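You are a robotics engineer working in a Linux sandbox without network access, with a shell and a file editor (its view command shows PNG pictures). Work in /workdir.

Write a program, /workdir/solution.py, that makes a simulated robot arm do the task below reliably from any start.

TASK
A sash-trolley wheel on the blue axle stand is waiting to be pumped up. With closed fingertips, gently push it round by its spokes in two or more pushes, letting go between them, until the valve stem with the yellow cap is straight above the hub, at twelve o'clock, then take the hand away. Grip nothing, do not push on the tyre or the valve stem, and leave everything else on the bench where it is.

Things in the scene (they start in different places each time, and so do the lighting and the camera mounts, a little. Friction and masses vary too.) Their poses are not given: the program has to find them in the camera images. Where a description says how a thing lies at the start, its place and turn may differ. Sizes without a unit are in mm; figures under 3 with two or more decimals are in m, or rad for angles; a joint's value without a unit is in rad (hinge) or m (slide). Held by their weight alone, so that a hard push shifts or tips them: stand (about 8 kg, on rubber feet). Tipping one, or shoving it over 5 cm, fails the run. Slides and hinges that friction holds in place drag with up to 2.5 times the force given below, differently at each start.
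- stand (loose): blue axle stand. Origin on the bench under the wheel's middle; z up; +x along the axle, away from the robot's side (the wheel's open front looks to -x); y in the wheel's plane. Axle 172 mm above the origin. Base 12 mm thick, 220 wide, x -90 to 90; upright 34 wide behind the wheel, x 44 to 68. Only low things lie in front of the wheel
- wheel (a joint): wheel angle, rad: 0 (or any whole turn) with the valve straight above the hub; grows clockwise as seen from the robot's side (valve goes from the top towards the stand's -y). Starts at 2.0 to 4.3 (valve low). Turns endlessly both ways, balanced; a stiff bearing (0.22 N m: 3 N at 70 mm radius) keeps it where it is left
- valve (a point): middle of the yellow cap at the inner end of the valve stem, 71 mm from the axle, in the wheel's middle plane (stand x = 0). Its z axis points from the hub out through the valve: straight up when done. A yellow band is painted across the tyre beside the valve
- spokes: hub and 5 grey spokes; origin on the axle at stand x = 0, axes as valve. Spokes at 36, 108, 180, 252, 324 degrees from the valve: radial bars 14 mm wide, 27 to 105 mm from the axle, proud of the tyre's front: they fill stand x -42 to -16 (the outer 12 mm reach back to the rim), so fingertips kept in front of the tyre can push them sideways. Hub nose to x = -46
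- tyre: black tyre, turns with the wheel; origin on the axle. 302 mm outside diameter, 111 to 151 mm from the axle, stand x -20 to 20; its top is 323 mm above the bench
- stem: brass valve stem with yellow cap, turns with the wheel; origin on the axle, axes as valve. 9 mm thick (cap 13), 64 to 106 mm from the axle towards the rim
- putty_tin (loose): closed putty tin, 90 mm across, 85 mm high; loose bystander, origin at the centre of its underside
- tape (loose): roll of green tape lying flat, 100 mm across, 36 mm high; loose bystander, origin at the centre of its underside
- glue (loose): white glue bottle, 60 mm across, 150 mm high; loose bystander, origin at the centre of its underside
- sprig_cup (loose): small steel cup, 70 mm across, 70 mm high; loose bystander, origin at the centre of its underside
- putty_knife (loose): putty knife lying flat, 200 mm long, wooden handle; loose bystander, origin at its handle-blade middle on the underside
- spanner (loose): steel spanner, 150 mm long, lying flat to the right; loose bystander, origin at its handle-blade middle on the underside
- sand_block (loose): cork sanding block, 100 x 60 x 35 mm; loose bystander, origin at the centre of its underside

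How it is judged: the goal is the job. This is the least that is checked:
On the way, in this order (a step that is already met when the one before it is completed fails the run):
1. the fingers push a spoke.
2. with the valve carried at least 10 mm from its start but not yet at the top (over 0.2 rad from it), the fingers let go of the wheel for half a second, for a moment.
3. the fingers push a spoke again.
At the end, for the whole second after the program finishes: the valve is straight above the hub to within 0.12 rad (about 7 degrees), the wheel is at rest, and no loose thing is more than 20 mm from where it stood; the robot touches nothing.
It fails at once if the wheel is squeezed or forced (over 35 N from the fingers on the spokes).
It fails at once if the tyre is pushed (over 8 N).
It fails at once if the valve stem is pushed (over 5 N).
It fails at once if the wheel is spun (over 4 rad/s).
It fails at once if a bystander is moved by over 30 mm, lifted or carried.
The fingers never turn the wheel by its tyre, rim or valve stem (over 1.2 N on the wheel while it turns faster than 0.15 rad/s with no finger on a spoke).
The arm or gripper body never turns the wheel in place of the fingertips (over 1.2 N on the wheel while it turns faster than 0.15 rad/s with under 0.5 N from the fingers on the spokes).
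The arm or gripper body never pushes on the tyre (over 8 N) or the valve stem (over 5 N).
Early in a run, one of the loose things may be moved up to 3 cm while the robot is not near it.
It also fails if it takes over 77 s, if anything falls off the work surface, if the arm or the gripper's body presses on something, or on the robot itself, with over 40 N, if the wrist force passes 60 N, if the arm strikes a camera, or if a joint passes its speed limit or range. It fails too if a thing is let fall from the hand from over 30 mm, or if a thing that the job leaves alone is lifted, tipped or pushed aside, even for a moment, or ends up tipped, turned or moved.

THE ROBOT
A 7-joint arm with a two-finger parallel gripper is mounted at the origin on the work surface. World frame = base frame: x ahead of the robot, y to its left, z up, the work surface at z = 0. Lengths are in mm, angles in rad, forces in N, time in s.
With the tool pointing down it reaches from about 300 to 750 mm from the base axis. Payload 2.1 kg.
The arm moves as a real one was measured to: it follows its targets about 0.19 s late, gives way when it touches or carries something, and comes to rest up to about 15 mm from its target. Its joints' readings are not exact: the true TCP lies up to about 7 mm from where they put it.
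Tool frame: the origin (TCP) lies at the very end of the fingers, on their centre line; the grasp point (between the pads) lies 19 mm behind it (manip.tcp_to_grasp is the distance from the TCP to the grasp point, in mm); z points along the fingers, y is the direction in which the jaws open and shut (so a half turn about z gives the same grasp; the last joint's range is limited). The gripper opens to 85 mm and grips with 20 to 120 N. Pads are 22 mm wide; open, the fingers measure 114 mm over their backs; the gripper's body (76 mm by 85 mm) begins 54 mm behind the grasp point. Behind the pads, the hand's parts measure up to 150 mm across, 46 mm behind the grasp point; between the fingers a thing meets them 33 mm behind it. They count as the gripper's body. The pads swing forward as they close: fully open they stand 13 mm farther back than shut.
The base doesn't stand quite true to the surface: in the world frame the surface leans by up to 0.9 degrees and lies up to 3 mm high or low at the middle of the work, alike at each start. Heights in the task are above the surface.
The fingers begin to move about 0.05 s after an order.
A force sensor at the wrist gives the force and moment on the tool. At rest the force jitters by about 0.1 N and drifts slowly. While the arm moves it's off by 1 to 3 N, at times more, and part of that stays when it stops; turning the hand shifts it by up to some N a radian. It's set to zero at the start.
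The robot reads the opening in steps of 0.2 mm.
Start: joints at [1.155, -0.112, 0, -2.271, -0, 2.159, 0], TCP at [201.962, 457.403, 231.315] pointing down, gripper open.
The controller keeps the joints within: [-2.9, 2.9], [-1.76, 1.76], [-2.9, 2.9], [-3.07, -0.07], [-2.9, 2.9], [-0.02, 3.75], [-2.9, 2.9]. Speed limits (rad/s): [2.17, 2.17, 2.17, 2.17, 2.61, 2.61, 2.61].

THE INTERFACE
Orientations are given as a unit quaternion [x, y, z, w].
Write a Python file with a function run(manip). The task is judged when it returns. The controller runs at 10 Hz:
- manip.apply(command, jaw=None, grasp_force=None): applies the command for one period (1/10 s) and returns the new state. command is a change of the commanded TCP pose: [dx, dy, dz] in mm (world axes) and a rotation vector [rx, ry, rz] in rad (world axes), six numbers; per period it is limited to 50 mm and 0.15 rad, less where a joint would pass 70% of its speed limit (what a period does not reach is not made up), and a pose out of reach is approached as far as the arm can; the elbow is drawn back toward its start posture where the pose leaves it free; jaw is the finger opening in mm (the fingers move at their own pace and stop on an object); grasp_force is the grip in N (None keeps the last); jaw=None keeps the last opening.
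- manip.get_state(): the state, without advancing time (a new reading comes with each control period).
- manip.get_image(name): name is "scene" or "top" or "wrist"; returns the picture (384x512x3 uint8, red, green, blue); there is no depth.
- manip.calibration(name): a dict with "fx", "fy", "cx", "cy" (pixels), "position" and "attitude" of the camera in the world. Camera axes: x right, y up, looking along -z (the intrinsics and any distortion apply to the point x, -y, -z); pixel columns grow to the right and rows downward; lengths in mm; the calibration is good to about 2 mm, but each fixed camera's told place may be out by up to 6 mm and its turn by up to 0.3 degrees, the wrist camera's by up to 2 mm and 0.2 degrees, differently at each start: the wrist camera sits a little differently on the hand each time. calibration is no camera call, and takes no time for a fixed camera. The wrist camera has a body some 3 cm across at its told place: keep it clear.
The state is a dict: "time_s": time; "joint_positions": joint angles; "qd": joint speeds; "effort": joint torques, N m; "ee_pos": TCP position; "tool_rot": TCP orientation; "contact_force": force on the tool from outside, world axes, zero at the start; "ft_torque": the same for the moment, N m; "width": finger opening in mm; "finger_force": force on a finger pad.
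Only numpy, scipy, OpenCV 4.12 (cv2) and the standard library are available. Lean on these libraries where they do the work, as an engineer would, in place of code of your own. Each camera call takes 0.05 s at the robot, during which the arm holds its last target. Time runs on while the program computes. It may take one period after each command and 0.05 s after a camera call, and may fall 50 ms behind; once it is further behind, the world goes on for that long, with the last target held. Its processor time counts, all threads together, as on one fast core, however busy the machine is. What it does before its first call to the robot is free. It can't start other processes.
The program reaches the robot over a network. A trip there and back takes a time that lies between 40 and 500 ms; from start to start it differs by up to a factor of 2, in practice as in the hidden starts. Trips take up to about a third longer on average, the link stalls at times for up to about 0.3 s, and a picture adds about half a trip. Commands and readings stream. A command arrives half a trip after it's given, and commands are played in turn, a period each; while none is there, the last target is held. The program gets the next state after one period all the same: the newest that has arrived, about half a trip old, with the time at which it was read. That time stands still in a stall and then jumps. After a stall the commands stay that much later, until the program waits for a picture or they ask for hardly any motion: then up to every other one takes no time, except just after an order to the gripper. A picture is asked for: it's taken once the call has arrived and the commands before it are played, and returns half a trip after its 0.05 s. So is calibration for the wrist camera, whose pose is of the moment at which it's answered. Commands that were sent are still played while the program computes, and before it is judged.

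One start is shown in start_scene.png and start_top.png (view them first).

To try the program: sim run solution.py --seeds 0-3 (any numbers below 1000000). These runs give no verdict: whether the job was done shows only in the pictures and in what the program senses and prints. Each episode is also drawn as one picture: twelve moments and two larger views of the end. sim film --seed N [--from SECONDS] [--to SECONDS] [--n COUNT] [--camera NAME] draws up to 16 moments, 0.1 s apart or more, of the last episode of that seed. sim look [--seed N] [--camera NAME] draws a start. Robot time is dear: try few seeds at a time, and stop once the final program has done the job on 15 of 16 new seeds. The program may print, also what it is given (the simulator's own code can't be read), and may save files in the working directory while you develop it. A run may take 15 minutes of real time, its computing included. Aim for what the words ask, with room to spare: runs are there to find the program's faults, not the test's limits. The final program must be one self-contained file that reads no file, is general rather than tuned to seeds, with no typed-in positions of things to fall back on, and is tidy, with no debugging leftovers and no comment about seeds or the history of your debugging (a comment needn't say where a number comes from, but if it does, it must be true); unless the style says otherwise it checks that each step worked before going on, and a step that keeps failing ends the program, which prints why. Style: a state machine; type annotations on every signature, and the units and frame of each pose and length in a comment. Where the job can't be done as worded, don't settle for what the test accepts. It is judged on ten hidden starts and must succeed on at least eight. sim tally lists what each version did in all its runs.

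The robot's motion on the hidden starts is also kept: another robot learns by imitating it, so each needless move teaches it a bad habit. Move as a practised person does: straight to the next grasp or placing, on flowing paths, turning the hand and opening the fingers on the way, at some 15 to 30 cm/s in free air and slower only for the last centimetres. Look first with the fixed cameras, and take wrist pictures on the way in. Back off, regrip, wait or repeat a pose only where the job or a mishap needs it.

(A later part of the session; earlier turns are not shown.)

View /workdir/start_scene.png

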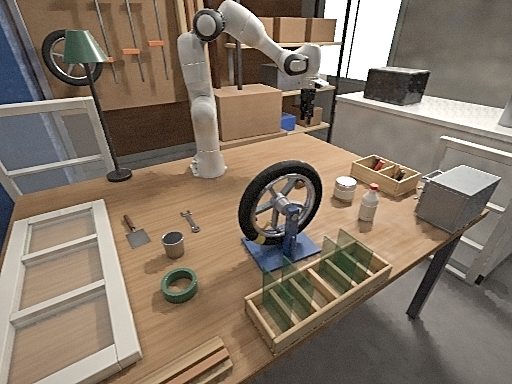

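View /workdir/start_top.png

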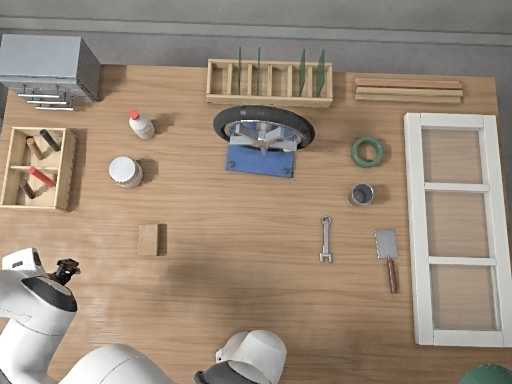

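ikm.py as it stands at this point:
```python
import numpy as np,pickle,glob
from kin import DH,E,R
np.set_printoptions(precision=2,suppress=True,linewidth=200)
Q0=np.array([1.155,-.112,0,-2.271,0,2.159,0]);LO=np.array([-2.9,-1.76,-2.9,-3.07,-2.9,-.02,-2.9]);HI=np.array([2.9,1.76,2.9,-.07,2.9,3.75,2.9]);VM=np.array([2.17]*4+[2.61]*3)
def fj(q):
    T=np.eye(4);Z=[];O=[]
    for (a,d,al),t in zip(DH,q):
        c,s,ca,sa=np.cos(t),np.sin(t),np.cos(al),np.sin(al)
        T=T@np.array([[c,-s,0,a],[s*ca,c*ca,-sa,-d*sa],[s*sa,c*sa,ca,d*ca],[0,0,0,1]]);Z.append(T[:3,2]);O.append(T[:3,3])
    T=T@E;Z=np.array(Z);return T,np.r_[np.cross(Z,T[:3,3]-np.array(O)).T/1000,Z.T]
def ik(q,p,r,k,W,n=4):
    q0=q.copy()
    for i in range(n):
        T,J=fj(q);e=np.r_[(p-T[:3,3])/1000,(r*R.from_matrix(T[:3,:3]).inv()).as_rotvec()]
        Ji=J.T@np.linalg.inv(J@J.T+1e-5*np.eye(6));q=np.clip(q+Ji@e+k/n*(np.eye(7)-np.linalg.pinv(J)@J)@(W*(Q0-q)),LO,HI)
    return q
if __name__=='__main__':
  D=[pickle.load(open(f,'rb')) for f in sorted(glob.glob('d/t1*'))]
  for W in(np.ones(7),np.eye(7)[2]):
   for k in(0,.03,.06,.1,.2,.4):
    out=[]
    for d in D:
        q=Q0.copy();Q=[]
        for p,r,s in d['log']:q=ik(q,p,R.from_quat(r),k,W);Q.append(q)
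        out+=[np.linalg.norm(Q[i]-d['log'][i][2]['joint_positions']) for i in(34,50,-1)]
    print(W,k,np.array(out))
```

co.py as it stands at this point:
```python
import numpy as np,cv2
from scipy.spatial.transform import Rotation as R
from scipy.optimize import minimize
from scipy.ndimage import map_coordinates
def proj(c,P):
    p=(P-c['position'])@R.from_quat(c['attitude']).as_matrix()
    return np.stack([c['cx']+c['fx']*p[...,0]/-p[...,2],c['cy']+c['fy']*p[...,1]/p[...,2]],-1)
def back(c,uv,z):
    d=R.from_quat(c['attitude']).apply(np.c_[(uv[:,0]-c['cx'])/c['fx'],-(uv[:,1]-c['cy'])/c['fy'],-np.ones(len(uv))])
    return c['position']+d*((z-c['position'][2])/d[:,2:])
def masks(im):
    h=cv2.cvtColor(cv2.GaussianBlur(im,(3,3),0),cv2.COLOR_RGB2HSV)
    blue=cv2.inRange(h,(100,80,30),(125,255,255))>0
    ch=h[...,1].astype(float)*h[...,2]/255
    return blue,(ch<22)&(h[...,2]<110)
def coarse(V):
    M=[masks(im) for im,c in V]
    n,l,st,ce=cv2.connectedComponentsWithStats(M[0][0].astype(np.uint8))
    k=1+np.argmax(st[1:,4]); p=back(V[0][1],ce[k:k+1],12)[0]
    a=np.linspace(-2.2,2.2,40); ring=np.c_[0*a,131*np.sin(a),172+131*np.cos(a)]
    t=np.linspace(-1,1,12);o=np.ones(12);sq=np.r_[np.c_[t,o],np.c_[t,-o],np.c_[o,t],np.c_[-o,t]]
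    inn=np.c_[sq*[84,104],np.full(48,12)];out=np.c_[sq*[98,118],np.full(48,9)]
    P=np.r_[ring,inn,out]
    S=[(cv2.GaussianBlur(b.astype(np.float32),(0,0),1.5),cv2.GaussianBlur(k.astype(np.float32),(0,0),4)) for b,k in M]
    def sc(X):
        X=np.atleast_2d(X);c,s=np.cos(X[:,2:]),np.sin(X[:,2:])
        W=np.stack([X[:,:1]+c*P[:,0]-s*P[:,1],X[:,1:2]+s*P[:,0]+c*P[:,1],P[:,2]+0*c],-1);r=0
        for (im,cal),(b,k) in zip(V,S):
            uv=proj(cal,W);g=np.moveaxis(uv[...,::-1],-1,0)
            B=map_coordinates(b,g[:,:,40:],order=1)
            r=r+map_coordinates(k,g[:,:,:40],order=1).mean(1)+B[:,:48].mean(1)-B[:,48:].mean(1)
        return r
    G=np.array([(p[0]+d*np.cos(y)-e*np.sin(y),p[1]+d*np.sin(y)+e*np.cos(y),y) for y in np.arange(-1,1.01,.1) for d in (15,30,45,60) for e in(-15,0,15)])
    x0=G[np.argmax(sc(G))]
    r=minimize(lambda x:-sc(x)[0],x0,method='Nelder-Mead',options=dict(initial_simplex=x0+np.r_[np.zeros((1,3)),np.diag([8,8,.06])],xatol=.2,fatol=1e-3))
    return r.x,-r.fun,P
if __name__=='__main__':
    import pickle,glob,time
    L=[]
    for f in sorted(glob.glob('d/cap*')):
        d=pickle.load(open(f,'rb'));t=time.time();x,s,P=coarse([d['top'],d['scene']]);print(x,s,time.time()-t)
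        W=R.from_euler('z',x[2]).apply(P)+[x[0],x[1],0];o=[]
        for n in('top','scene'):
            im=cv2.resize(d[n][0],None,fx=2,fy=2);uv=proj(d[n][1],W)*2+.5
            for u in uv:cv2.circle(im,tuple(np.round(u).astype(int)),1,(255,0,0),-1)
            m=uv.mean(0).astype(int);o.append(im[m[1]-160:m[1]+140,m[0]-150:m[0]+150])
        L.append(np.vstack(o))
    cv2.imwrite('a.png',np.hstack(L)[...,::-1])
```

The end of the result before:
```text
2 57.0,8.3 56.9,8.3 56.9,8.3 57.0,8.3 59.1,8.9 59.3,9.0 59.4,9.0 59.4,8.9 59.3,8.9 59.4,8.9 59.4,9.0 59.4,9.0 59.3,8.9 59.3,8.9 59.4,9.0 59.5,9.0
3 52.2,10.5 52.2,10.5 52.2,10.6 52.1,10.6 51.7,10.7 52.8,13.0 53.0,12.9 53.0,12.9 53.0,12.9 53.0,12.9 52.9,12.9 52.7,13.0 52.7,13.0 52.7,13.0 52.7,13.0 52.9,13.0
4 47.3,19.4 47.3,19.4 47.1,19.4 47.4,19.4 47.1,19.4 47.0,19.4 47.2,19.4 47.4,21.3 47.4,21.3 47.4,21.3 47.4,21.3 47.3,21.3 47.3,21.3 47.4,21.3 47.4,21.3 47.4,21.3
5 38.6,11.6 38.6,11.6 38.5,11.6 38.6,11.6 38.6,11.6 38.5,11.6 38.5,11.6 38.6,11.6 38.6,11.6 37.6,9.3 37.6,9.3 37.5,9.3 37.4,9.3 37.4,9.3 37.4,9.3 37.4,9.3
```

```bash
cd /workdir; cat > solution.py <<'E'
"""Push a wheel round by its spokes, with closed fingertips, until its valve is at the top.

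Units: mm, rad, s and N; places in a picture are (column, row) in pixels.
Frames:
  world  the robot's base: x ahead, y left, z up.
  axle   origin at the hub, x along the axle away from the robot, z up; does not turn.
  wheel  the axle frame turned about x by the wheel angle: z runs through the valve.
  tool   origin at the TCP, z along the fingers, y across the jaws.
A clock angle is a turn about the axle's x: 0 at the top, clockwise seen from the robot.

States: LOCATE -> APPROACH -> (ALIGN -> PUSH, twice or more) -> WITHDRAW -> DONE.
"""

from collections import Counter, deque
from enum import Enum, auto
from typing import Any, NamedTuple

import cv2
import numpy as np
from scipy.interpolate import BPoly
from scipy.ndimage import gaussian_filter1d
from scipy.optimize import least_squares, minimize
from scipy.spatial.transform import Rotation

Array = np.ndarray
Leg = tuple[Array, float]  # end of a straight piece of path (world, mm) and speed on it (mm/s)

# Stand and wheel, mm. A name in _X is an x in the axle frame; radii are from the axle.
AXLE = np.array([1.0, 0.0, 0.0])
AXLE_HEIGHT, BASE_HEIGHT = 172.0, 12.0  # above the bench
BASE_HALF_SIZE = np.array([90.0, 110.0])  # along axle x and y
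TYRE_RADIUS, TYRE_HALF_WIDTH = 131.0, 20.0
RIM_RADIUS, RIM_X = 114.7, -14.0  # where the bright rim meets the tyre
SPOKE_FRONT_X, SPOKE_BACK_X = -42.0, -16.0
SPOKE_HALF_WIDTH, SPOKE_END_RADIUS = 7.0, 105.0
SPOKE_PITCH = 2 * np.pi / 5  # rad
SPOKE_ANGLES = SPOKE_PITCH * (np.arange(5) + 0.5)  # rad from the valve

# The closed hand: corners of the fingers' cross-section (tool frame, mm), and the part of the
# wrist picture that it hides (pixels).
FINGER_SECTION = np.array([(i * x, j * y, z) for x, y, z in ((11, 7.5, 0), (7, 14.3, -2))
                           for i in (-1, 1) for j in (-1, 1)])
HAND_OUTLINE = np.array([(20, 384), (190, 295), (238, 295), (238, 238), (334, 238), (334, 295),
                         (380, 295), (512, 363), (512, 384)], np.int32)

# Where the TCP works (axle frame, mm).
VIEW_POINT = np.array([-125.0, 0.0, 125.0])  # the wrist camera sees the whole wheel from here
HOVER_X = -78.0  # clear of the spokes
PUSH_X = -26.0  # between the spokes, short of the valve
PUSH_RADIUS = 72.0
RUN_UP = 13.0  # room between fingers and spoke on the way in
REARMOST_SPOKE = -0.95  # rad before the top; farther back the hand's body nears the spokes

PERIOD = 0.1  # s
TRAVEL_SPEED, HOP_SPEED, ENTRY_SPEED = 250.0, 160.0, 90.0  # mm/s
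TOUCH_SPEED, PUSH_SPEED, FINISH_SPEED = 45.0, 70.0, 25.0  # mm/s
FREE_FORCE, PUSH_FORCE = 8.0, 20.0  # N; more than this stops a move
ANGLE_TOLERANCE = 0.06  # rad
MAX_SETBACKS, MAX_PUSHES, TIME_LIMIT = 3, 8, 66.0  # per state; in all; s


class State(Enum):
    LOCATE = auto()
    APPROACH = auto()
    ALIGN = auto()
    PUSH = auto()
    WITHDRAW = auto()
    DONE = auto()


class GiveUp(Exception):
    """The job cannot go on; the message says why."""


# ---------------------------------------------------------------- geometry

def wrap(angle: float | Array) -> float | Array:
    """The same angle (rad) within -pi to pi."""
    return (angle + np.pi) % (2 * np.pi) - np.pi


def radial(clock: float | Array) -> Array:
    """Unit vectors from the axle towards clock angles (rad), in the axle or wheel frame."""
    return np.stack([np.zeros_like(clock), -np.sin(clock), np.cos(clock)], -1)


def unit(vectors: Array) -> Array:
    return vectors / np.linalg.norm(vectors, axis=-1, keepdims=True)


class Wheel(NamedTuple):
    """Hub position (world, mm), the axle's yaw and pitch and the valve's clock angle (rad)."""

    x: float
    y: float
    z: float
    yaw: float
    pitch: float
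    angle: float

    @property
    def hub(self) -> Array:
        return np.array(self[:3])

    @property
    def frame(self) -> Rotation:
        """Axle frame to world."""
        return Rotation.from_euler("ZY", [self.yaw, self.pitch])

    @property
    def turned_frame(self) -> Rotation:
        """Wheel frame to world."""
        return Rotation.from_euler("ZYX", [self.yaw, self.pitch, self.angle])

    def to_world(self, points: Array) -> Array:
        """Axle frame to world, mm."""
        return self.hub + self.frame.apply(points)

    def to_axle(self, points: Array) -> Array:
        """World to axle frame, mm."""
        return self.frame.apply(points - self.hub, inverse=True)

    def on_circle(self, x: float, clock: float) -> Array:
        """Point (world, mm) of the pushing circle at an axle x (mm) and clock angle (rad)."""
        return self.to_world(x * AXLE + PUSH_RADIUS * radial(clock))


class View(NamedTuple):
    """An RGB picture and its camera."""

    image: Array
    focal: Array  # pixels
    centre: Array  # pixels
    position: Array  # world, mm
    attitude: Rotation  # camera to world

    def project(self, points: Array) -> Array:
        """Points (world, mm) to pixels."""
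        local = (points - self.position) @ self.attitude.as_matrix() * [1, -1, -1]
        return self.centre + self.focal * local[..., :2] / local[..., 2:]

    def point_at_height(self, pixel: Array, height: float) -> Array:
        """The point (world, mm) at a world height (mm) that shows at a pixel."""
        ray = self.attitude.apply(np.r_[(pixel - self.centre) / self.focal, 1] * [1, -1, -1])
        return self.position + ray * (height - self.position[2]) / ray[2]


def make_view(image: Array, camera: dict[str, Any]) -> View:
    return View(image, np.array([camera["fx"], camera["fy"]]),
                np.array([camera["cx"], camera["cy"]]), np.array(camera["position"]),
                Rotation.from_quat(camera["attitude"]))


# ---------------------------------------------------------------- vision

def sample(image: Array, pixels: Array) -> Array:
    """Interpolated picture values at a list or table of pixels."""
    table = pixels.reshape(len(pixels), -1, 2).astype(np.float32)
    values = cv2.remap(image, table, None, cv2.INTER_LINEAR, borderMode=cv2.BORDER_REPLICATE)
    return values.reshape(pixels.shape[:-1] + image.shape[2:])


def blur(image: Array, sigma: float) -> Array:
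    return cv2.GaussianBlur(image.astype(np.float32), (0, 0), sigma)


def blue_and_black(image: Array) -> tuple[Array, Array]:
    """Masks of the stand's paint and of the tyre's rubber."""
    hsv = cv2.cvtColor(cv2.GaussianBlur(image, (3, 3), 0), cv2.COLOR_RGB2HSV)
    chroma = hsv[..., 1] / 255 * hsv[..., 2]
    return cv2.inRange(hsv, (100, 80, 30), (125, 255, 255)) > 0, (chroma < 22) & (hsv[..., 2] < 110)


def find_stand(top: View, scene: View) -> Wheel | None:
    """Rough pose of the wheel, without its angle, from the base and tyre in the fixed cameras."""
    masks = [blue_and_black(view.image) for view in (top, scene)]
    count, _, stats, centroids = cv2.connectedComponentsWithStats(masks[0][0].astype(np.uint8))
    if count < 2:
        return None
    largest = 1 + np.argmax(stats[1:, cv2.CC_STAT_AREA])
    base_front = top.point_at_height(centroids[largest], BASE_HEIGHT)  # world, mm

    # Model points (axle frame, mm): along the tyre, and just inside and outside the base's edge.
    tyre = TYRE_RADIUS * radial(np.linspace(-2.2, 2.2, 48))
    square = np.array([corner for along in np.linspace(-1, 1, 12) for side in (-1, 1)
                       for corner in ((along, side), (side, along))])
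    inside, outside = (np.insert(square * (BASE_HALF_SIZE + grow), 2, BASE_HEIGHT - AXLE_HEIGHT, 1)
                       for grow in (-6, 8))
    model = np.vstack([tyre, inside, outside])
    maps = [(blur(blue, 1.5), blur(black, 4)) for blue, black in masks]

    def standing(pose: Array) -> Wheel:
        """pose is world x, y (mm) and yaw (rad)."""
        return Wheel(pose[0], pose[1], AXLE_HEIGHT, pose[2], 0.0, 0.0)

    def misfit(pose: Array) -> float:
        points, total = standing(pose).to_world(model), 0.0
        for view, (blue, black) in zip((top, scene), maps):
            on_tyre, on_base, off_base = np.split(view.project(points), 3)
            total -= np.mean(sample(black, on_tyre) + sample(blue, on_base) - sample(blue, off_base))
        return total

    guess = min((np.r_[base_front[:2] + behind * np.array([np.cos(yaw), np.sin(yaw)]), yaw]
                 for yaw in np.linspace(-1.2, 1.2, 25) for behind in (15, 30, 45, 60)), key=misfit)
    simplex = guess + np.vstack([np.zeros(3), np.diag([10, 10, 0.08])])
    best = minimize(misfit, guess, method="Nelder-Mead",
                    options={"initial_simplex": simplex, "xatol": 0.3, "fatol": 1e-3})
    return standing(best.x) if best.fun < -1.3 else None


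def unhidden(view: View, pixels: Array) -> Array:
    """Which pixels lie within the wrist picture and off the hand."""
    mask = np.zeros(view.image.shape[:2], np.uint8)
    mask[3:-3, 3:-3] = 1
    return sample(cv2.fillPoly(mask, [HAND_OUTLINE], 0), pixels) > 0


def tyre_edges(eye: Array) -> tuple[Array, Array]:
    """Points and tangents of the tyre's two outlines seen from eye; all wheel frame, mm."""
    clocks = np.linspace(0.25, 2 * np.pi - 0.25, 66)  # leaves out the yellow band
    out, along = radial(clocks), radial(clocks + np.pi / 2)
    eye_out = out @ eye - TYRE_RADIUS
    graze = np.arctan2(-eye[0], eye_out) - np.arccos(TYRE_HALF_WIDTH / np.hypot(eye[0], eye_out))
    normal = np.cos(graze)[:, None] * out - np.sin(graze)[:, None] * AXLE
    points = [TYRE_RADIUS * out + TYRE_HALF_WIDTH * normal, RIM_RADIUS * out + RIM_X * AXLE]
    return np.vstack(points), np.vstack([along, -along])


def spoke_edges(eye: Array) -> tuple[Array, Array]:
    """Points and tangents of the spokes' outlines seen from eye; all wheel frame, mm."""
    clock, side, radius = (grid.ravel() for grid in
                           np.meshgrid(SPOKE_ANGLES, (-1, 1), np.linspace(45, 90, 10)))
    out, normal = radial(clock), radial(clock + side * np.pi / 2)
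    x = np.where(normal @ eye > SPOKE_HALF_WIDTH, SPOKE_BACK_X, SPOKE_FRONT_X)
    return radius[:, None] * out + SPOKE_HALF_WIDTH * normal + x[:, None] * AXLE, out


class WheelFinder:
    """Fits the wheel's outlines to the edges in one wrist picture."""

    MIN_CONTRAST, FULL_CONTRAST = 0.06, 0.3

    def __init__(self, view: View) -> None:
        self.view = view
        self.smooth = blur(view.image, 0.8)

    def pixels(self, wheel: Wheel, points: Array) -> Array:
        """Points (wheel frame, mm) to pixels."""
        return self.view.project(wheel.hub + wheel.turned_frame.apply(points))

    def outline(self, wheel: Wheel, spokes: bool) -> tuple[Array, Array, Array]:
        """Outline points (wheel frame, mm) of spokes or tyre, their pixels and picture normals."""
        eye = wheel.turned_frame.apply(self.view.position - wheel.hub, inverse=True)
        points, tangents = spoke_edges(eye) if spokes else tyre_edges(eye)
        pixels = self.pixels(wheel, points)
        along = unit(self.pixels(wheel, points + tangents) - pixels)
        return points, pixels, along[:, ::-1] * [1, -1]

    def contrast(self, pixels: Array, across: Array, spokes: bool) -> Array:
        """Edge strength: a change of colour for spokes, dark to bright for the tyre."""
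        before, after = sample(self.smooth, pixels - across), sample(self.smooth, pixels + across)
        change = (after - before) / 128
        strength = change.sum(-1)
        if spokes:
            tint = change - change.mean(-1, keepdims=True)
            strength = np.linalg.norm(change, axis=-1) + 2 * np.linalg.norm(tint, axis=-1)
        return strength * unhidden(self.view, pixels)

    def search_place(self, wheel: Wheel) -> Wheel:
        """Slide the wheel over the bench to where the tyre is: the stand may have been moved."""
        points, _, normals = self.outline(wheel, spokes=False)
        steps = np.arange(-44.0, 45.0, 4.0)
        hubs = wheel.hub + [(x, y, 0) for x in steps for y in steps if np.hypot(x, y) < 47]
        pixels = self.view.project(hubs[:, None] + wheel.turned_frame.apply(points))
        shade = np.log(self.smooth.max(-1) + 10)
        step = sample(shade, pixels + 5 * normals) - sample(shade, pixels - 5 * normals)
        x, y, _ = hubs[(step.clip(-0.7, 0.7) * unhidden(self.view, pixels)).sum(1).argmax()]
        return wheel._replace(x=x, y=y)

    def search_spokes(self, wheel: Wheel) -> Wheel:
        """Turn the wheel, by up to half a spoke pitch, to where the spokes are."""
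        trials = [wheel._replace(angle=wheel.angle + SPOKE_PITCH * share)
                  for share in np.linspace(-0.5, 0.5, 48)]
        _, pixels, normals = map(np.array, zip(*(self.outline(t, spokes=True) for t in trials)))
        strength = self.contrast(pixels, 2 * normals, spokes=True).clip(0, 2 * self.FULL_CONTRAST)
        return trials[np.argmax(strength.sum(1) / (unhidden(self.view, pixels).sum(1) + 1))]

    def refine(self, wheel: Wheel, reach: float, with_spokes: bool) -> tuple[Wheel, float]:
        """Fit to edges within reach (pixels); also gives the worst part's share of matches."""
        offsets = np.linspace(-reach, reach, 25)
        parts, in_view = [], []
        for spokes in (False, True)[:1 + with_spokes]:
            points, pixels, normals = self.outline(wheel, spokes)
            lines = pixels[:, None] + offsets[:, None] * normals[:, None]
            strength = self.contrast(lines, normals[:, None], spokes)
            strength = strength * np.exp(-0.5 * (offsets / reach) ** 2)
            edges = pixels + offsets[strength.argmax(1), None] * normals
            visible = unhidden(self.view, pixels)
            keep = visible & (strength.max(1) > self.MIN_CONTRAST)
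            parts.append((points[keep], edges[keep], normals[keep], np.full(keep.sum(), spokes)))
            in_view.append(max(visible.sum(), 30))
        points, edges, normals, part = map(np.concatenate, zip(*parts))
        leeway = np.array([10, 10, 10, 0.03, 0.01, 0.3])  # mm and rad, as in Wheel

        def residuals(change: Array) -> Array:
            miss = self.pixels(Wheel(*(wheel + change * leeway)), points) - edges
            return np.r_[np.sum(miss * normals, axis=1), change]

        fit = least_squares(residuals, np.zeros(6), loss="cauchy", f_scale=reach / 4, max_nfev=10)
        matched = np.bincount(part[np.abs(fit.fun[:-6]) < 2], minlength=len(in_view))
        return Wheel(*(wheel + fit.x * leeway)), float(np.min(matched / in_view))

    def place_valve(self, wheel: Wheel, angle_known: bool) -> Wheel | None:
        """Tell by the yellow band which of the five gaps holds the valve.

        If the band does not show, the valve is in the hidden gap nearest to where it was expected.
        """
        hsv = cv2.cvtColor(self.view.image, cv2.COLOR_RGB2HSV)
        yellow = cv2.inRange(hsv, (17, 80, 50), (36, 255, 255))
        band = np.array([(TYRE_RADIUS + out) * radial(clock) - TYRE_HALF_WIDTH * AXLE
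                         for out in (-8, 0, 8) for clock in np.linspace(-0.1, 0.1, 9)])
        trials = [wheel._replace(angle=wrap(wheel.angle + gap * SPOKE_PITCH))
                  for gap in (0, 1, -1, 2, -2)]
        pixels = np.array([self.pixels(trial, band) for trial in trials])
        visible = unhidden(self.view, pixels)
        yellow_share = (visible & (sample(yellow, pixels) > 127)).mean(1)
        if yellow_share.max() > 0.12:
            return trials[yellow_share.argmax()]
        hidden = visible.mean(1) < 0.6
        return trials[hidden.argmax()] if angle_known and hidden.any() else None

    def find(self, expected: Wheel, angle_known: bool) -> Wheel | None:
        """The wheel's pose and angle, or None if the picture does not bear the fit out."""
        wheel = self.search_place(expected)
        for reach in (12, 6):
            wheel, _ = self.refine(wheel, reach, with_spokes=False)
        wheel = self.search_spokes(wheel)
        for reach in (6, 4, 3):
            wheel, matched = self.refine(wheel, reach, with_spokes=True)
        return self.place_valve(wheel, angle_known) if matched > 0.55 else None


# ---------------------------------------------------------------- planning

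def hand_attitude(wheel: Wheel, tcp: Array) -> Rotation:
    """Tool to world for working at tcp (world, mm): fingers slanting down into the wheel.

    The wrist is nearly straight here, so the heading follows the arm's bearing and turns only
    part way to the axle; a fixed heading would swing the elbow about. The jaws' direction lies in
    the wheel's plane, and the camera is under the hand.
    """
    skew = wrap(wheel.yaw - np.arctan2(wheel.y, wheel.x))
    heading = np.arctan2(tcp[1], tcp[0]) + 0.5 * skew
    tilt = np.interp(wheel.to_axle(tcp)[0], [VIEW_POINT[0], HOVER_X], [0.68, 0.84])  # from plumb
    z = np.array([np.sin(tilt) * np.cos(heading), np.sin(tilt) * np.sin(heading), -np.cos(tilt)])
    y = unit(np.cross(z, wheel.frame.apply(AXLE)))
    return Rotation.from_matrix(np.column_stack([np.cross(y, z), y, z]))


def touching_clock(wheel: Wheel, spoke: float, sense: float) -> float:
    """The TCP's clock angle when the fingers touch, from behind, a spoke at clock angle spoke."""
    fingers = np.vstack([FINGER_SECTION - [0, 0, back] for back in range(38)])  # tool frame, mm
    forward = radial(spoke + sense * np.pi / 2)
    clock = spoke
    for _ in range(2):
        attitude = wheel.frame.inv() * hand_attitude(wheel, wheel.on_circle(PUSH_X, clock))
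        offsets = attitude.apply(fingers)  # from the TCP, axle frame, mm
        lead = np.max(offsets[PUSH_X + offsets[:, 0] > SPOKE_FRONT_X] @ forward)
        clock = spoke - sense * np.arcsin((lead + SPOKE_HALF_WIDTH) / PUSH_RADIUS)
    return clock


class Stroke(NamedTuple):
    """One push along the pushing circle. entry, touch and end are TCP clock angles (rad)."""

    sense: float  # +1 clockwise, -1 anticlockwise
    entry: float
    touch: float
    end: float
    turn: float  # change of the wheel angle, rad
    last: bool


def plan_stroke(wheel: Wheel) -> Stroke:
    """Share the shorter way round evenly among spokes passing over the top; plan the first."""
    sense, remaining = (-1.0 if wheel.angle > 0 else 1.0), abs(wheel.angle)
    # The last push is on the spoke just ahead of the valve; those ahead of it bring it in reach.
    last_spoke = SPOKE_PITCH / 2 - remaining
    earlier = max(0, int(np.ceil((REARMOST_SPOKE - last_spoke) / SPOKE_PITCH)))
    spoke = sense * (last_spoke + earlier * SPOKE_PITCH)
    turn = sense * remaining / (earlier + 1)
    touch = touching_clock(wheel, spoke, sense)
    return Stroke(sense, touch - sense * RUN_UP / PUSH_RADIUS, touch,
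                  touching_clock(wheel, spoke + turn, sense), turn, earlier == 0)


def stroke_legs(wheel: Wheel, stroke: Stroke) -> list[Leg]:
    """In between the spokes and round the arc, slowly at first touch and at the very end."""
    legs = [(wheel.on_circle(PUSH_X, stroke.entry), ENTRY_SPEED)]
    for clock in np.linspace(stroke.entry, stroke.end, 40)[1:]:
        speed = TOUCH_SPEED if stroke.sense * (clock - stroke.touch) < 0.08 else PUSH_SPEED
        if stroke.last and abs(stroke.end - clock) < 0.15:
            speed = FINISH_SPEED
        legs.append((wheel.on_circle(PUSH_X, clock), speed))
    return legs


def timed_path(start: Array, legs: list[Leg]) -> Array:
    """TCP positions (world, mm), one a period, with the corners and speed changes rounded."""
    points = np.array([start] + [point for point, _ in legs])
    lengths = np.linalg.norm(np.diff(points, axis=0), axis=1)
    times = np.r_[0, np.cumsum(lengths / [speed for _, speed in legs])]
    periods, fine = int(np.ceil(times[-1] / PERIOD)) + 3, 10
    clock = np.linspace(-0.5, 0.5, periods * fine + 1) * periods * PERIOD + times[-1] / 2
    path = np.column_stack([np.interp(clock, times, axis) for axis in points.T])
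    path = gaussian_filter1d(path, fine, axis=0, mode="nearest")[fine::fine]
    path[-1] = points[-1]
    return path


def approach_path(wheel: Wheel, start: Array, attitude: Rotation) -> tuple[Array, list[Rotation]]:
    """A curve (world, mm) from start to the view point, with the hand turning on the way."""
    goal = wheel.to_world(VIEW_POINT)
    bend = wheel.to_axle((start + goal) / 2)
    bend[0], bend[2] = min(bend[0], VIEW_POINT[0]), VIEW_POINT[2]
    curve = BPoly(np.array([start, wheel.to_world(bend), goal])[:, None], [0, 1])
    path = timed_path(start, [(curve(u), TRAVEL_SPEED) for u in np.linspace(0.05, 1, 20)])
    covered = np.cumsum(np.linalg.norm(np.diff(path, axis=0, prepend=[start]), axis=1))
    turn = (hand_attitude(wheel, goal) * attitude.inv()).as_rotvec()
    return path, [Rotation.from_rotvec(turn * share) * attitude for share in covered / covered[-1]]


# ---------------------------------------------------------------- robot

class Arm:
    """Streams TCP poses, trims away the arm's sag and give, and takes wrist pictures."""

    TRIM_GAIN, TRIM_STEP, TRIM_LIMIT = 0.2, 1.5, 25.0  # a period; mm a period; mm

    def __init__(self, manip: Any) -> None:
        self.manip = manip
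        self.camera = manip.calibration("wrist")
        self.state = manip.get_state()
        self.target = self.tcp  # where the TCP is wanted: world, mm
        self.attitude = Rotation.from_quat(self.state["tool_rot"])  # wanted, tool to world
        self.trim = np.zeros(3)  # commanded less wanted position: world, mm
        self.trail = deque([self.target] * 6, maxlen=6)  # the latest targets, oldest first
        # The wrist camera's place (mm) and attitude in the tool frame.
        self.eye = self.attitude.apply(self.camera["position"] - self.tcp, inverse=True)
        self.gaze = self.attitude.inv() * Rotation.from_quat(self.camera["attitude"])

    @property
    def tcp(self) -> Array:
        """The measured TCP position: world, mm."""
        return np.array(self.state["ee_pos"])

    def off_path(self) -> Array:
        """From the TCP to the stretch of path where, running late, it should be: world, mm."""
        due = np.array(self.trail)[:-2]
        errors = np.linspace(due[:-1], due[1:], 12).reshape(-1, 3) - self.tcp
        return errors[np.linalg.norm(errors, axis=1).argmin()]

    def step(self, target: Array, attitude: Rotation, trimmed: bool) -> None:
        """Command a TCP pose (world, mm) for one period, with the fingers closed."""
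        trim = self.trim
        if trimmed:
            change = np.clip(self.TRIM_GAIN * self.off_path(), -self.TRIM_STEP, self.TRIM_STEP)
            trim = np.clip(trim + change * self.fresh, -self.TRIM_LIMIT, self.TRIM_LIMIT)
        command = np.r_[target + trim - self.target - self.trim,
                        (attitude * self.attitude.inv()).as_rotvec()]
        state = self.manip.apply(command, jaw=0.0, grasp_force=20.0)
        self.fresh = state["time_s"] > self.state["time_s"] + PERIOD / 2
        self.state, self.target, self.attitude, self.trim = state, target, attitude, trim
        self.trail.append(target)

    def follow(self, path: Array, attitudes: list[Rotation], force_limit: float,
               trimmed: bool) -> bool:
        """Run along a path (world, mm). If the force passes the limit, stop and return False."""
        for target, attitude in zip(path, attitudes):
            self.step(target, attitude, trimmed)
            if np.linalg.norm(self.state["contact_force"]) > force_limit:
                self.step(self.tcp, attitude, trimmed=False)
                return False
        return True

    def hold(self, trimmed: bool) -> None:
        self.step(self.target, self.attitude, trimmed)

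    def wrist_view(self) -> View:
        """A wrist picture, taken as soon as the hand is steady enough for its pose to be known."""
        for _ in range(10):
            before = self.tcp
            self.hold(trimmed=False)
            if self.fresh and np.linalg.norm(self.tcp - before) < 5.0:
                break
        image = self.manip.get_image("wrist")
        self.state = self.manip.get_state()
        self.trail.extend([self.target] * len(self.trail))
        tool = Rotation.from_quat(self.state["tool_rot"])
        return make_view(image, self.camera)._replace(position=self.tcp + tool.apply(self.eye),
                                                      attitude=tool * self.gaze)


class Job:
    """The state machine. Each state's method does its step, checks it and names the next state."""

    wheel: Wheel  # best knowledge so far, from LOCATE on

    def __init__(self, manip: Any) -> None:
        self.manip = manip
        self.arm = Arm(manip)
        self.angle_known = False
        self.engaged: Stroke | None = None  # the stroke whose spoke the fingers are still at
        self.pushes = 0
        self.setbacks: Counter[str] = Counter()

    def setback(self, reason: str) -> None:
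        """Note a step that failed, and give up if it keeps failing."""
        self.setbacks[reason] += 1
        if self.setbacks[reason] > MAX_SETBACKS:
            raise GiveUp(reason)
        print(f"Trying again: {reason}.")

    def move(self, legs: list[Leg], force_limit: float, trimmed: bool) -> bool:
        """Go along legs, blending into the working attitude. False if force stopped the move."""
        path = timed_path(self.arm.target, legs)
        slack = (self.arm.attitude * hand_attitude(self.wheel, self.arm.target).inv()).as_rotvec()
        attitudes = [Rotation.from_rotvec(slack * share) * hand_attitude(self.wheel, point)
                     for point, share in zip(path, np.linspace(1, 0, len(path)))]
        return self.arm.follow(path, attitudes, force_limit, trimmed)

    def move_clear(self, goal: Array) -> bool:
        """Go to goal (world, mm) in front of the wheel, first easing off any spoke."""
        if self.engaged is None:
            return self.move([(goal, HOP_SPEED)], FREE_FORCE, trimmed=False)
        clock = self.finger_clock() - self.engaged.sense * 0.15
        self.engaged = None
        return self.move([(self.wheel.on_circle(PUSH_X - 10, clock), ENTRY_SPEED),
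                          (self.wheel.on_circle(HOVER_X, clock), HOP_SPEED),
                          (goal, HOP_SPEED)], PUSH_FORCE, trimmed=False)

    def finger_clock(self) -> float:
        """The measured TCP's clock angle, rad."""
        _, y, z = self.wheel.to_axle(self.arm.tcp)
        return float(np.arctan2(-y, z))

    def look(self) -> bool:
        """Measure the wheel with the wrist camera."""
        wheel = WheelFinder(self.arm.wrist_view()).find(self.wheel, self.angle_known)
        if wheel is None:
            self.setback("the wrist camera cannot make out the wheel and its valve")
            return False
        self.wheel, self.angle_known = wheel, True
        return True

    def locate(self) -> State:
        """Find the stand with the fixed cameras."""
        wheel = find_stand(*(make_view(self.manip.get_image(name), self.manip.calibration(name))
                             for name in ("top", "scene")))
        if wheel is None:
            self.setback("the fixed cameras do not show the stand")
            return State.LOCATE
        self.wheel = wheel
        return State.APPROACH

    def approach(self) -> State:
        """Swing round in front of the wheel, closing the fingers, and read the wheel's angle."""
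        path, attitudes = approach_path(self.wheel, self.arm.target, self.arm.attitude)
        if not self.arm.follow(path, attitudes, FREE_FORCE, trimmed=False):
            self.setback("the hand met something on the way to the wheel")
            return State.APPROACH
        return State.ALIGN if self.look() else State.WITHDRAW

    def align(self) -> State:
        """Bring the fingertips before the next gap, and see that the gap is really there."""
        if not self.move_clear(self.wheel.on_circle(HOVER_X, plan_stroke(self.wheel).entry)):
            self.setback("the hand met something in front of the wheel")
            return State.WITHDRAW
        if not self.look() or abs(self.wheel.angle) < ANGLE_TOLERANCE:
            return State.WITHDRAW
        mouth = self.wheel.on_circle(HOVER_X, plan_stroke(self.wheel).entry)  # world, mm
        aside = self.wheel.frame.apply(mouth - self.arm.target, inverse=True)[1:]  # axle y, z, mm
        if np.linalg.norm(aside) > 10.0:
            self.setback("the wheel is not where it was expected")
            return State.ALIGN
        return State.PUSH

    def push(self) -> State:
        """Reach in behind a spoke and carry it round. The next picture checks the result."""
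        if self.pushes == MAX_PUSHES or self.arm.state["time_s"] > TIME_LIMIT:
            raise GiveUp(f"the valve is {self.wheel.angle:.2f} rad off after {self.pushes} pushes")
        self.pushes += 1
        stroke = self.engaged = plan_stroke(self.wheel)
        if not self.move(stroke_legs(self.wheel, stroke), PUSH_FORCE, trimmed=True):
            share = np.clip((self.finger_clock() - stroke.touch) / (stroke.end - stroke.touch), 0, 1)
            self.wheel = self.wheel._replace(angle=self.wheel.angle + share * stroke.turn)
            self.setback("the push met too much resistance")
            return State.WITHDRAW
        self.wheel = self.wheel._replace(angle=self.wheel.angle + stroke.turn)
        if not stroke.last:
            return State.ALIGN
        for _ in range(20):  # the arm runs late and gives way: let it catch up
            if stroke.sense * (stroke.end - self.finger_clock()) < 0.02:
                break
            self.arm.hold(trimmed=True)
        return State.WITHDRAW

    def withdraw(self) -> State:
        """Take the hand away, and see from there whether the valve is at the top."""
        if not self.move_clear(self.wheel.to_world(VIEW_POINT)):
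            self.setback("the hand met something while withdrawing")
            return State.WITHDRAW
        if not self.look():
            return State.WITHDRAW
        return State.DONE if abs(self.wheel.angle) < ANGLE_TOLERANCE else State.ALIGN

    def run(self) -> None:
        steps = {State.LOCATE: self.locate, State.APPROACH: self.approach, State.ALIGN: self.align,
                 State.PUSH: self.push, State.WITHDRAW: self.withdraw}
        state = State.LOCATE
        try:
            while state is not State.DONE:
                state = steps[state]()
        except GiveUp as reason:
            print(f"Stopped in {state.name}: {reason}.")
        else:
            print(f"Done: valve {self.wheel.angle:+.3f} rad from the top after {self.pushes} pushes.")


def run(manip: Any) -> None:
    Job(manip).run()
E
sed -i 's/^        self.trim = np.zeros(3) .*/&\n        self.fresh = True  # False while the link stalls and the readings stand still/' solution.py
cat > off.py <<'E'
import pickle,glob,time
from solution import *
import solution as S
np.set_printoptions(precision=3,suppress=True,linewidth=200)
ref=WheelFinder.refine
def rr(s,*a,**k):
    global M
    r=ref(s,*a,**k);M=r[1];return r
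WheelFinder.refine=rr
for f in sorted(glob.glob('d/t1*')):
    d=pickle.load(open(f,'rb'));t=time.time();w=find_stand(*[make_view(*v) for v in d['V']]);print(np.array(w),time.time()-t)
    for im,c,*_ in d['ims']:
        t=time.time();r=WheelFinder(make_view(im,c)).find(w,False);print('  ',np.array(r),'%.2f %.2f'%(M,time.time()-t))
E
python3 off.py
cat > plan.py <<'E'
from solution import *
from ikm import *
g=lambda a,n:np.linspace(-a,a,n)
body=np.array([(x,y,z) for x in g(38,9) for y in g(42.5,9) for z in(-73,-90)]+[(x,y,z) for x in g(20,3) for z,h in((-45,30),(-65,55),(-90,75)) for y in g(h,9)])
def clr(w,p,r):
    P=w.turned_frame.apply(r.apply(body)+p-w.hub,inverse=True);rr=np.hypot(P[:,1],P[:,2])
    d=[np.hypot(rr-131,P[:,0])-20,np.hypot(np.maximum(rr-27,0),np.maximum(-46-P[:,0],0))]
    for a in SPOKE_ANGLES:d.append(np.linalg.norm(np.maximum(abs(np.c_[P[:,0]+29,P@radial(a)-66,P@radial(a+np.pi/2)])-[13,39,7],0),axis=1))
    return np.min(d)
for rad_,b in((560,-.15),(560,.2),(690,0)):
 for sk in(-.65,0,.65):
  for ang in(2.0,2.82,-2.82,3.14):
    out=[]
    for k,W in((.04,np.ones(7)),(.06,np.eye(7)[2])):
        w=Wheel(rad_*np.cos(b),rad_*np.sin(b),172,b+sk,0,ang);T,_=fj(Q0)
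        P,A=approach_path(w,T[:3,3],R.from_matrix(T[:3,:3]));c0=min(clr(w,p,r) for p,r in zip(P,A));n0=len(P);P=list(P);C=[];pre=[]
        while abs(w.angle)>.01:
            s=plan_stroke(w);P+=list(timed_path(P[-1],pre+[(w.on_circle(HOVER_X,s.entry),HOP_SPEED)]))
            for p in timed_path(P[-1],stroke_legs(w,s)):
                P.append(p);_,y,z=w.to_axle(p);C.append(clr(w._replace(angle=w.angle+s.turn*np.clip((np.arctan2(-y,z)-s.touch)/(s.end-s.touch),0,1)),p,hand_attitude(w,p)))
            w=w._replace(angle=w.angle+s.turn);pre=[(w.on_circle(HOVER_X,s.end),HOP_SPEED)]
        P+=list(timed_path(P[-1],pre+[(w.to_world(VIEW_POINT),HOP_SPEED)]))
        A+=[hand_attitude(w,p) for p in P[n0:]];Q=[Q0]
        for p,r in zip(P,A):Q.append(ik(Q[-1],p,r,k,W))
        Q=np.array(Q);v=(abs(np.diff(Q,axis=0))*10/VM).max(1)
        out.append('v %.2f %.2f q3 %.2f q4 %.2f q6 %.2f'%(v[:n0].max(),v[n0:].max(),np.ptp(Q[n0:,2]),Q[:,3].min(),Q[:,5].max()))
    print(rad_,b,sk,ang,'clr %.0f %.0f'%(c0,min(C)),*out,sep=' | ')
E
python3 plan.py
```

```text
[571.162 -61.13  172.      0.011   0.      0.   ] 0.021711111068725586
   [575.314 -61.765 171.811  -0.003   0.003   2.454] 0.93 0.05
   [574.377 -61.319 172.644  -0.003   0.001   2.453] 0.94 0.04
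   [548.088 -46.72  171.229  -0.003   0.004   2.461] 0.89 0.05
   [546.494 -46.397 171.862   0.     -0.006   2.449] 0.81 0.05
[616.936  -5.229 172.      0.413   0.      0.   ] 0.02008962631225586
   [640.153 -13.167 173.781   0.384   0.005   2.467] 0.92 0.04
   [639.622 -11.884 174.757   0.385   0.008   2.463] 0.91 0.04
   [638.851  -8.906 174.572   0.384   0.003   2.469] 0.94 0.04
   [640.195 -10.253 174.054   0.388   0.008   2.465] 0.93 0.04
[628.091  46.37  172.     -0.152   0.      0.   ] 0.01982426643371582
   [639.019  54.593 174.15   -0.163  -0.003  -2.82 ] 0.92 0.05
   [638.252  54.228 174.484  -0.163  -0.004  -2.82 ] 0.91 0.04
   [638.153  54.537 174.169  -0.163   0.001  -2.813] 0.88 0.04
   [638.803  55.342 174.747  -0.152   0.001  -2.806] 0.88 0.04
[632.637 -31.897 172.     -0.624   0.      0.   ] 0.018245220184326172
   [659.738 -37.789 172.409  -0.616  -0.004   2.611] 0.91 0.04
   [658.91  -38.715 172.527  -0.615  -0.005   2.61 ] 0.90 0.04
   [658.922 -38.313 172.01   -0.614   0.001   2.611] 0.88 0.05
   [659.632 -36.192 172.138  -0.608   0.      2.611] 0.88 0.05
560 | -0.15 | -0.65 | 2.0 | clr 110 5 | v 0.37 0.75 q3 1.21 q4 -3.04 q6 3.43 | v 0.35 1.36 q3 1.21 q4 -2.98 q6 3.46
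560 | -0.15 | -0.65 | 2.82 | clr 118 2 | v 0.37 0.73 q3 1.27 q4 -3.07 q6 3.61 | v 0.35 1.31 q3 1.30 q4 -3.03 q6 3.67
560 | -0.15 | -0.65 | -2.82 | clr 110 0 | v 0.37 0.97 q3 1.69 q4 -2.95 q6 3.59 | v 0.35 1.78 q3 1.67 q4 -2.89 q6 3.67
560 | -0.15 | -0.65 | 3.14 | clr 112 3 | v 0.37 0.77 q3 1.31 q4 -3.03 q6 3.45 | v 0.35 1.35 q3 1.29 q4 -2.99 q6 3.48
560 | -0.15 | 0 | 2.0 | clr 117 4 | v 0.32 0.81 q3 0.58 q4 -3.03 q6 3.61 | v 0.32 0.95 q3 0.77 q4 -3.02 q6 3.61
560 | -0.15 | 0 | 2.82 | clr 119 4 | v 0.32 0.83 q3 0.98 q4 -3.03 q6 3.75 | v 0.32 1.05 q3 1.04 q4 -3.02 q6 3.75
560 | -0.15 | 0 | -2.82 | clr 119 4 | v 0.32 0.75 q3 0.83 q4 -3.03 q6 3.75 | v 0.32 0.84 q3 0.91 q4 -3.03 q6 3.75
560 | -0.15 | 0 | 3.14 | clr 117 4 | v 0.32 0.81 q3 0.74 q4 -3.03 q6 3.63 | v 0.32 0.91 q3 0.74 q4 -3.02 q6 3.62
560 | -0.15 | 0.65 | 2.0 | clr 114 0 | v 0.34 0.45 q3 0.96 q4 -2.97 q6 3.48 | v 0.34 0.60 q3 1.19 q4 -2.98 q6 3.46
560 | -0.15 | 0.65 | 2.82 | clr 110 0 | v 0.34 1.08 q3 1.30 q4 -2.97 q6 3.61 | v 0.34 1.00 q3 1.78 q4 -2.97 q6 3.60
560 | -0.15 | 0.65 | -2.82 | clr 118 2 | v 0.34 0.56 q3 0.85 q4 -3.05 q6 3.70 | v 0.34 0.61 q3 1.02 q4 -3.06 q6 3.67
560 | -0.15 | 0.65 | 3.14 | clr 112 0 | v 0.34 0.47 q3 0.99 q4 -2.98 q6 3.48 | v 0.34 0.73 q3 1.28 q4 -3.00 q6 3.47
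560 | 0.2 | -0.65 | 2.0 | clr 110 5 | v 0.40 0.65 q3 1.15 q4 -3.03 q6 3.43 | v 0.38 1.23 q3 1.18 q4 -3.00 q6 3.45
560 | 0.2 | -0.65 | 2.82 | clr 118 2 | v 0.40 0.71 q3 1.22 q4 -3.07 q6 3.61 | v 0.38 1.20 q3 1.28 q4 -3.05 q6 3.65
560 | 0.2 | -0.65 | -2.82 | clr 110 0 | v 0.40 0.91 q3 1.63 q4 -2.95 q6 3.59 | v 0.38 1.48 q3 1.70 q4 -2.86 q6 3.63
560 | 0.2 | -0.65 | 3.14 | clr 112 3 | v 0.40 0.68 q3 1.25 q4 -3.03 q6 3.45 | v 0.38 1.26 q3 1.28 q4 -3.00 q6 3.47
560 | 0.2 | 0 | 2.0 | clr 117 4 | v 0.32 0.57 q3 0.42 q4 -3.03 q6 3.61 | v 0.32 0.68 q3 0.58 q4 -3.02 q6 3.61
560 | 0.2 | 0 | 2.82 | clr 119 4 | v 0.32 0.62 q3 0.73 q4 -3.03 q6 3.75 | v 0.32 0.78 q3 0.79 q4 -3.03 q6 3.75
560 | 0.2 | 0 | -2.82 | clr 119 4 | v 0.32 0.54 q3 0.58 q4 -3.04 q6 3.75 | v 0.32 0.59 q3 0.66 q4 -3.04 q6 3.75
560 | 0.2 | 0 | 3.14 | clr 117 4 | v 0.32 0.56 q3 0.54 q4 -3.03 q6 3.63 | v 0.32 0.62 q3 0.55 q4 -3.03 q6 3.62
560 | 0.2 | 0.65 | 2.0 | clr 114 0 | v 0.35 0.50 q3 0.96 q4 -2.97 q6 3.47 | v 0.35 0.69 q3 1.23 q4 -2.99 q6 3.46
560 | 0.2 | 0.65 | 2.82 | clr 110 0 | v 0.35 0.98 q3 1.28 q4 -2.95 q6 3.61 | v 0.35 1.06 q3 1.76 q4 -2.93 q6 3.60
560 | 0.2 | 0.65 | -2.82 | clr 117 2 | v 0.35 0.59 q3 0.82 q4 -3.05 q6 3.65 | v 0.35 0.70 q3 1.08 q4 -3.07 q6 3.63
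560 | 0.2 | 0.65 | 3.14 | clr 112 0 | v 0.35 0.47 q3 1.00 q4 -2.99 q6 3.48 | v 0.35 0.81 q3 1.31 q4 -3.01 q6 3.47
690 | 0 | -0.65 | 2.0 | clr 111 5 | v 0.39 0.75 q3 0.60 q4 -2.63 q6 3.01 | v 0.39 0.76 q3 0.12 q4 -2.63 q6 2.96
690 | 0 | -0.65 | 2.82 | clr 119 2 | v 0.39 0.69 q3 0.57 q4 -2.63 q6 3.01 | v 0.39 0.76 q3 0.12 q4 -2.63 q6 2.97
690 | 0 | -0.65 | -2.82 | clr 111 0 | v 0.39 0.68 q3 0.55 q4 -2.63 q6 3.01 | v 0.39 0.82 q3 0.13 q4 -2.63 q6 2.95
690 | 0 | -0.65 | 3.14 | clr 113 4 | v 0.39 0.76 q3 0.67 q4 -2.63 q6 3.03 | v 0.39 0.78 q3 0.15 q4 -2.63 q6 2.95
690 | 0 | 0 | 2.0 | clr 117 4 | v 0.24 2.59 q3 1.09 q4 -2.71 q6 3.53 | v 0.24 2.34 q3 1.07 q4 -2.71 q6 3.53
690 | 0 | 0 | 2.82 | clr 119 4 | v 0.24 3.15 q3 1.43 q4 -2.71 q6 3.67 | v 0.24 2.72 q3 1.29 q4 -2.71 q6 3.67
690 | 0 | 0 | -2.82 | clr 119 4 | v 0.24 2.37 q3 1.23 q4 -2.71 q6 3.66 | v 0.24 2.08 q3 1.08 q4 -2.71 q6 3.67
690 | 0 | 0 | 3.14 | clr 117 4 | v 0.24 2.47 q3 1.11 q4 -2.71 q6 3.54 | v 0.24 2.22 q3 1.01 q4 -2.71 q6 3.54
690 | 0 | 0.65 | 2.0 | clr 115 0 | v 0.38 0.74 q3 1.12 q4 -2.71 q6 3.36 | v 0.35 1.36 q3 1.51 q4 -2.71 q6 3.36
690 | 0 | 0.65 | 2.82 | clr 111 0 | v 0.38 0.71 q3 1.24 q4 -2.71 q6 3.44 | v 0.35 1.42 q3 1.62 q4 -2.71 q6 3.44
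690 | 0 | 0.65 | -2.82 | clr 119 2 | v 0.38 0.70 q3 0.93 q4 -2.71 q6 3.53 | v 0.35 1.66 q3 1.30 q4 -2.71 q6 3.54
690 | 0 | 0.65 | 3.14 | clr 113 0 | v 0.38 0.74 q3 1.14 q4 -2.71 q6 3.37 | v 0.35 1.40 q3 1.53 q4 -2.71 q6 3.38
```

```bash
cd /workdir; cat > ikf.py <<'E'
from ikm import *
from scipy.optimize import least_squares
def ik2(q,p,r,W,lam,n=3,clip=True):
    q0=q.copy()
    for i in range(n):
        T,J=fj(q);e=np.r_[(p-T[:3,3])/1000,(r*R.from_matrix(T[:3,:3]).inv()).as_rotvec()]
        Ji=J.T@np.linalg.inv(J@J.T+lam**2*np.eye(6));nv=np.linalg.svd(J)[2][-1]
        q=np.clip(q+Ji@e+(i==0)*nv*(nv@(W*(Q0-q))),LO,HI)
    s=(abs(q-q0)/(.07*VM)).max()
    return (q0+(q-q0)/s,True) if s>1 and clip else (q,False)
if __name__=='__main__':
  D=[pickle.load(open(f,'rb')) for f in sorted(glob.glob('d/t1*'))]
  def res(v):
    o=[]
    for d in D:
        q=Q0.copy();Q=[];T,_=fj(q);pp=cp=T[:3,3];pr=cr=R.from_matrix(T[:3,:3])
        for p,r,s in d['log']:
            r=R.from_quat(r);cp=cp+p-pp;cr=r*pr.inv()*cr;pp,pr=p,r
            q,c=ik2(q,cp,cr,v[:7],v[7]);Q.append(q)
            if c:T,_=fj(q);cp=T[:3,3];cr=R.from_matrix(T[:3,:3])
        M=np.array([l[2]['joint_positions'] for l in d['log']]);o.append(np.array(Q)[:-3]-M[3:])
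    return np.ravel(o)
  for v0 in([.04]*7+[.01],[0,0,.1,0,0,0,0,.02]):
    r=least_squares(res,v0,diff_step=1e-3,x_scale=.02,max_nfev=15);print(r.x*100,r.fun.reshape(4,-1).std(1)*10)
E
time python3 ikf.py
```

```text
[  0.89  -7.08   4.91 209.45  25.29   8.43  -1.17  -0.04] [0.28 0.24 0.23 0.39]
[  0.85  -6.83   4.84 207.75  25.13   8.62  -1.18   0.18] [0.27 0.24 0.23 0.39]

real	0m36.501s
user	0m39.098s
sys	0m0.080s
```

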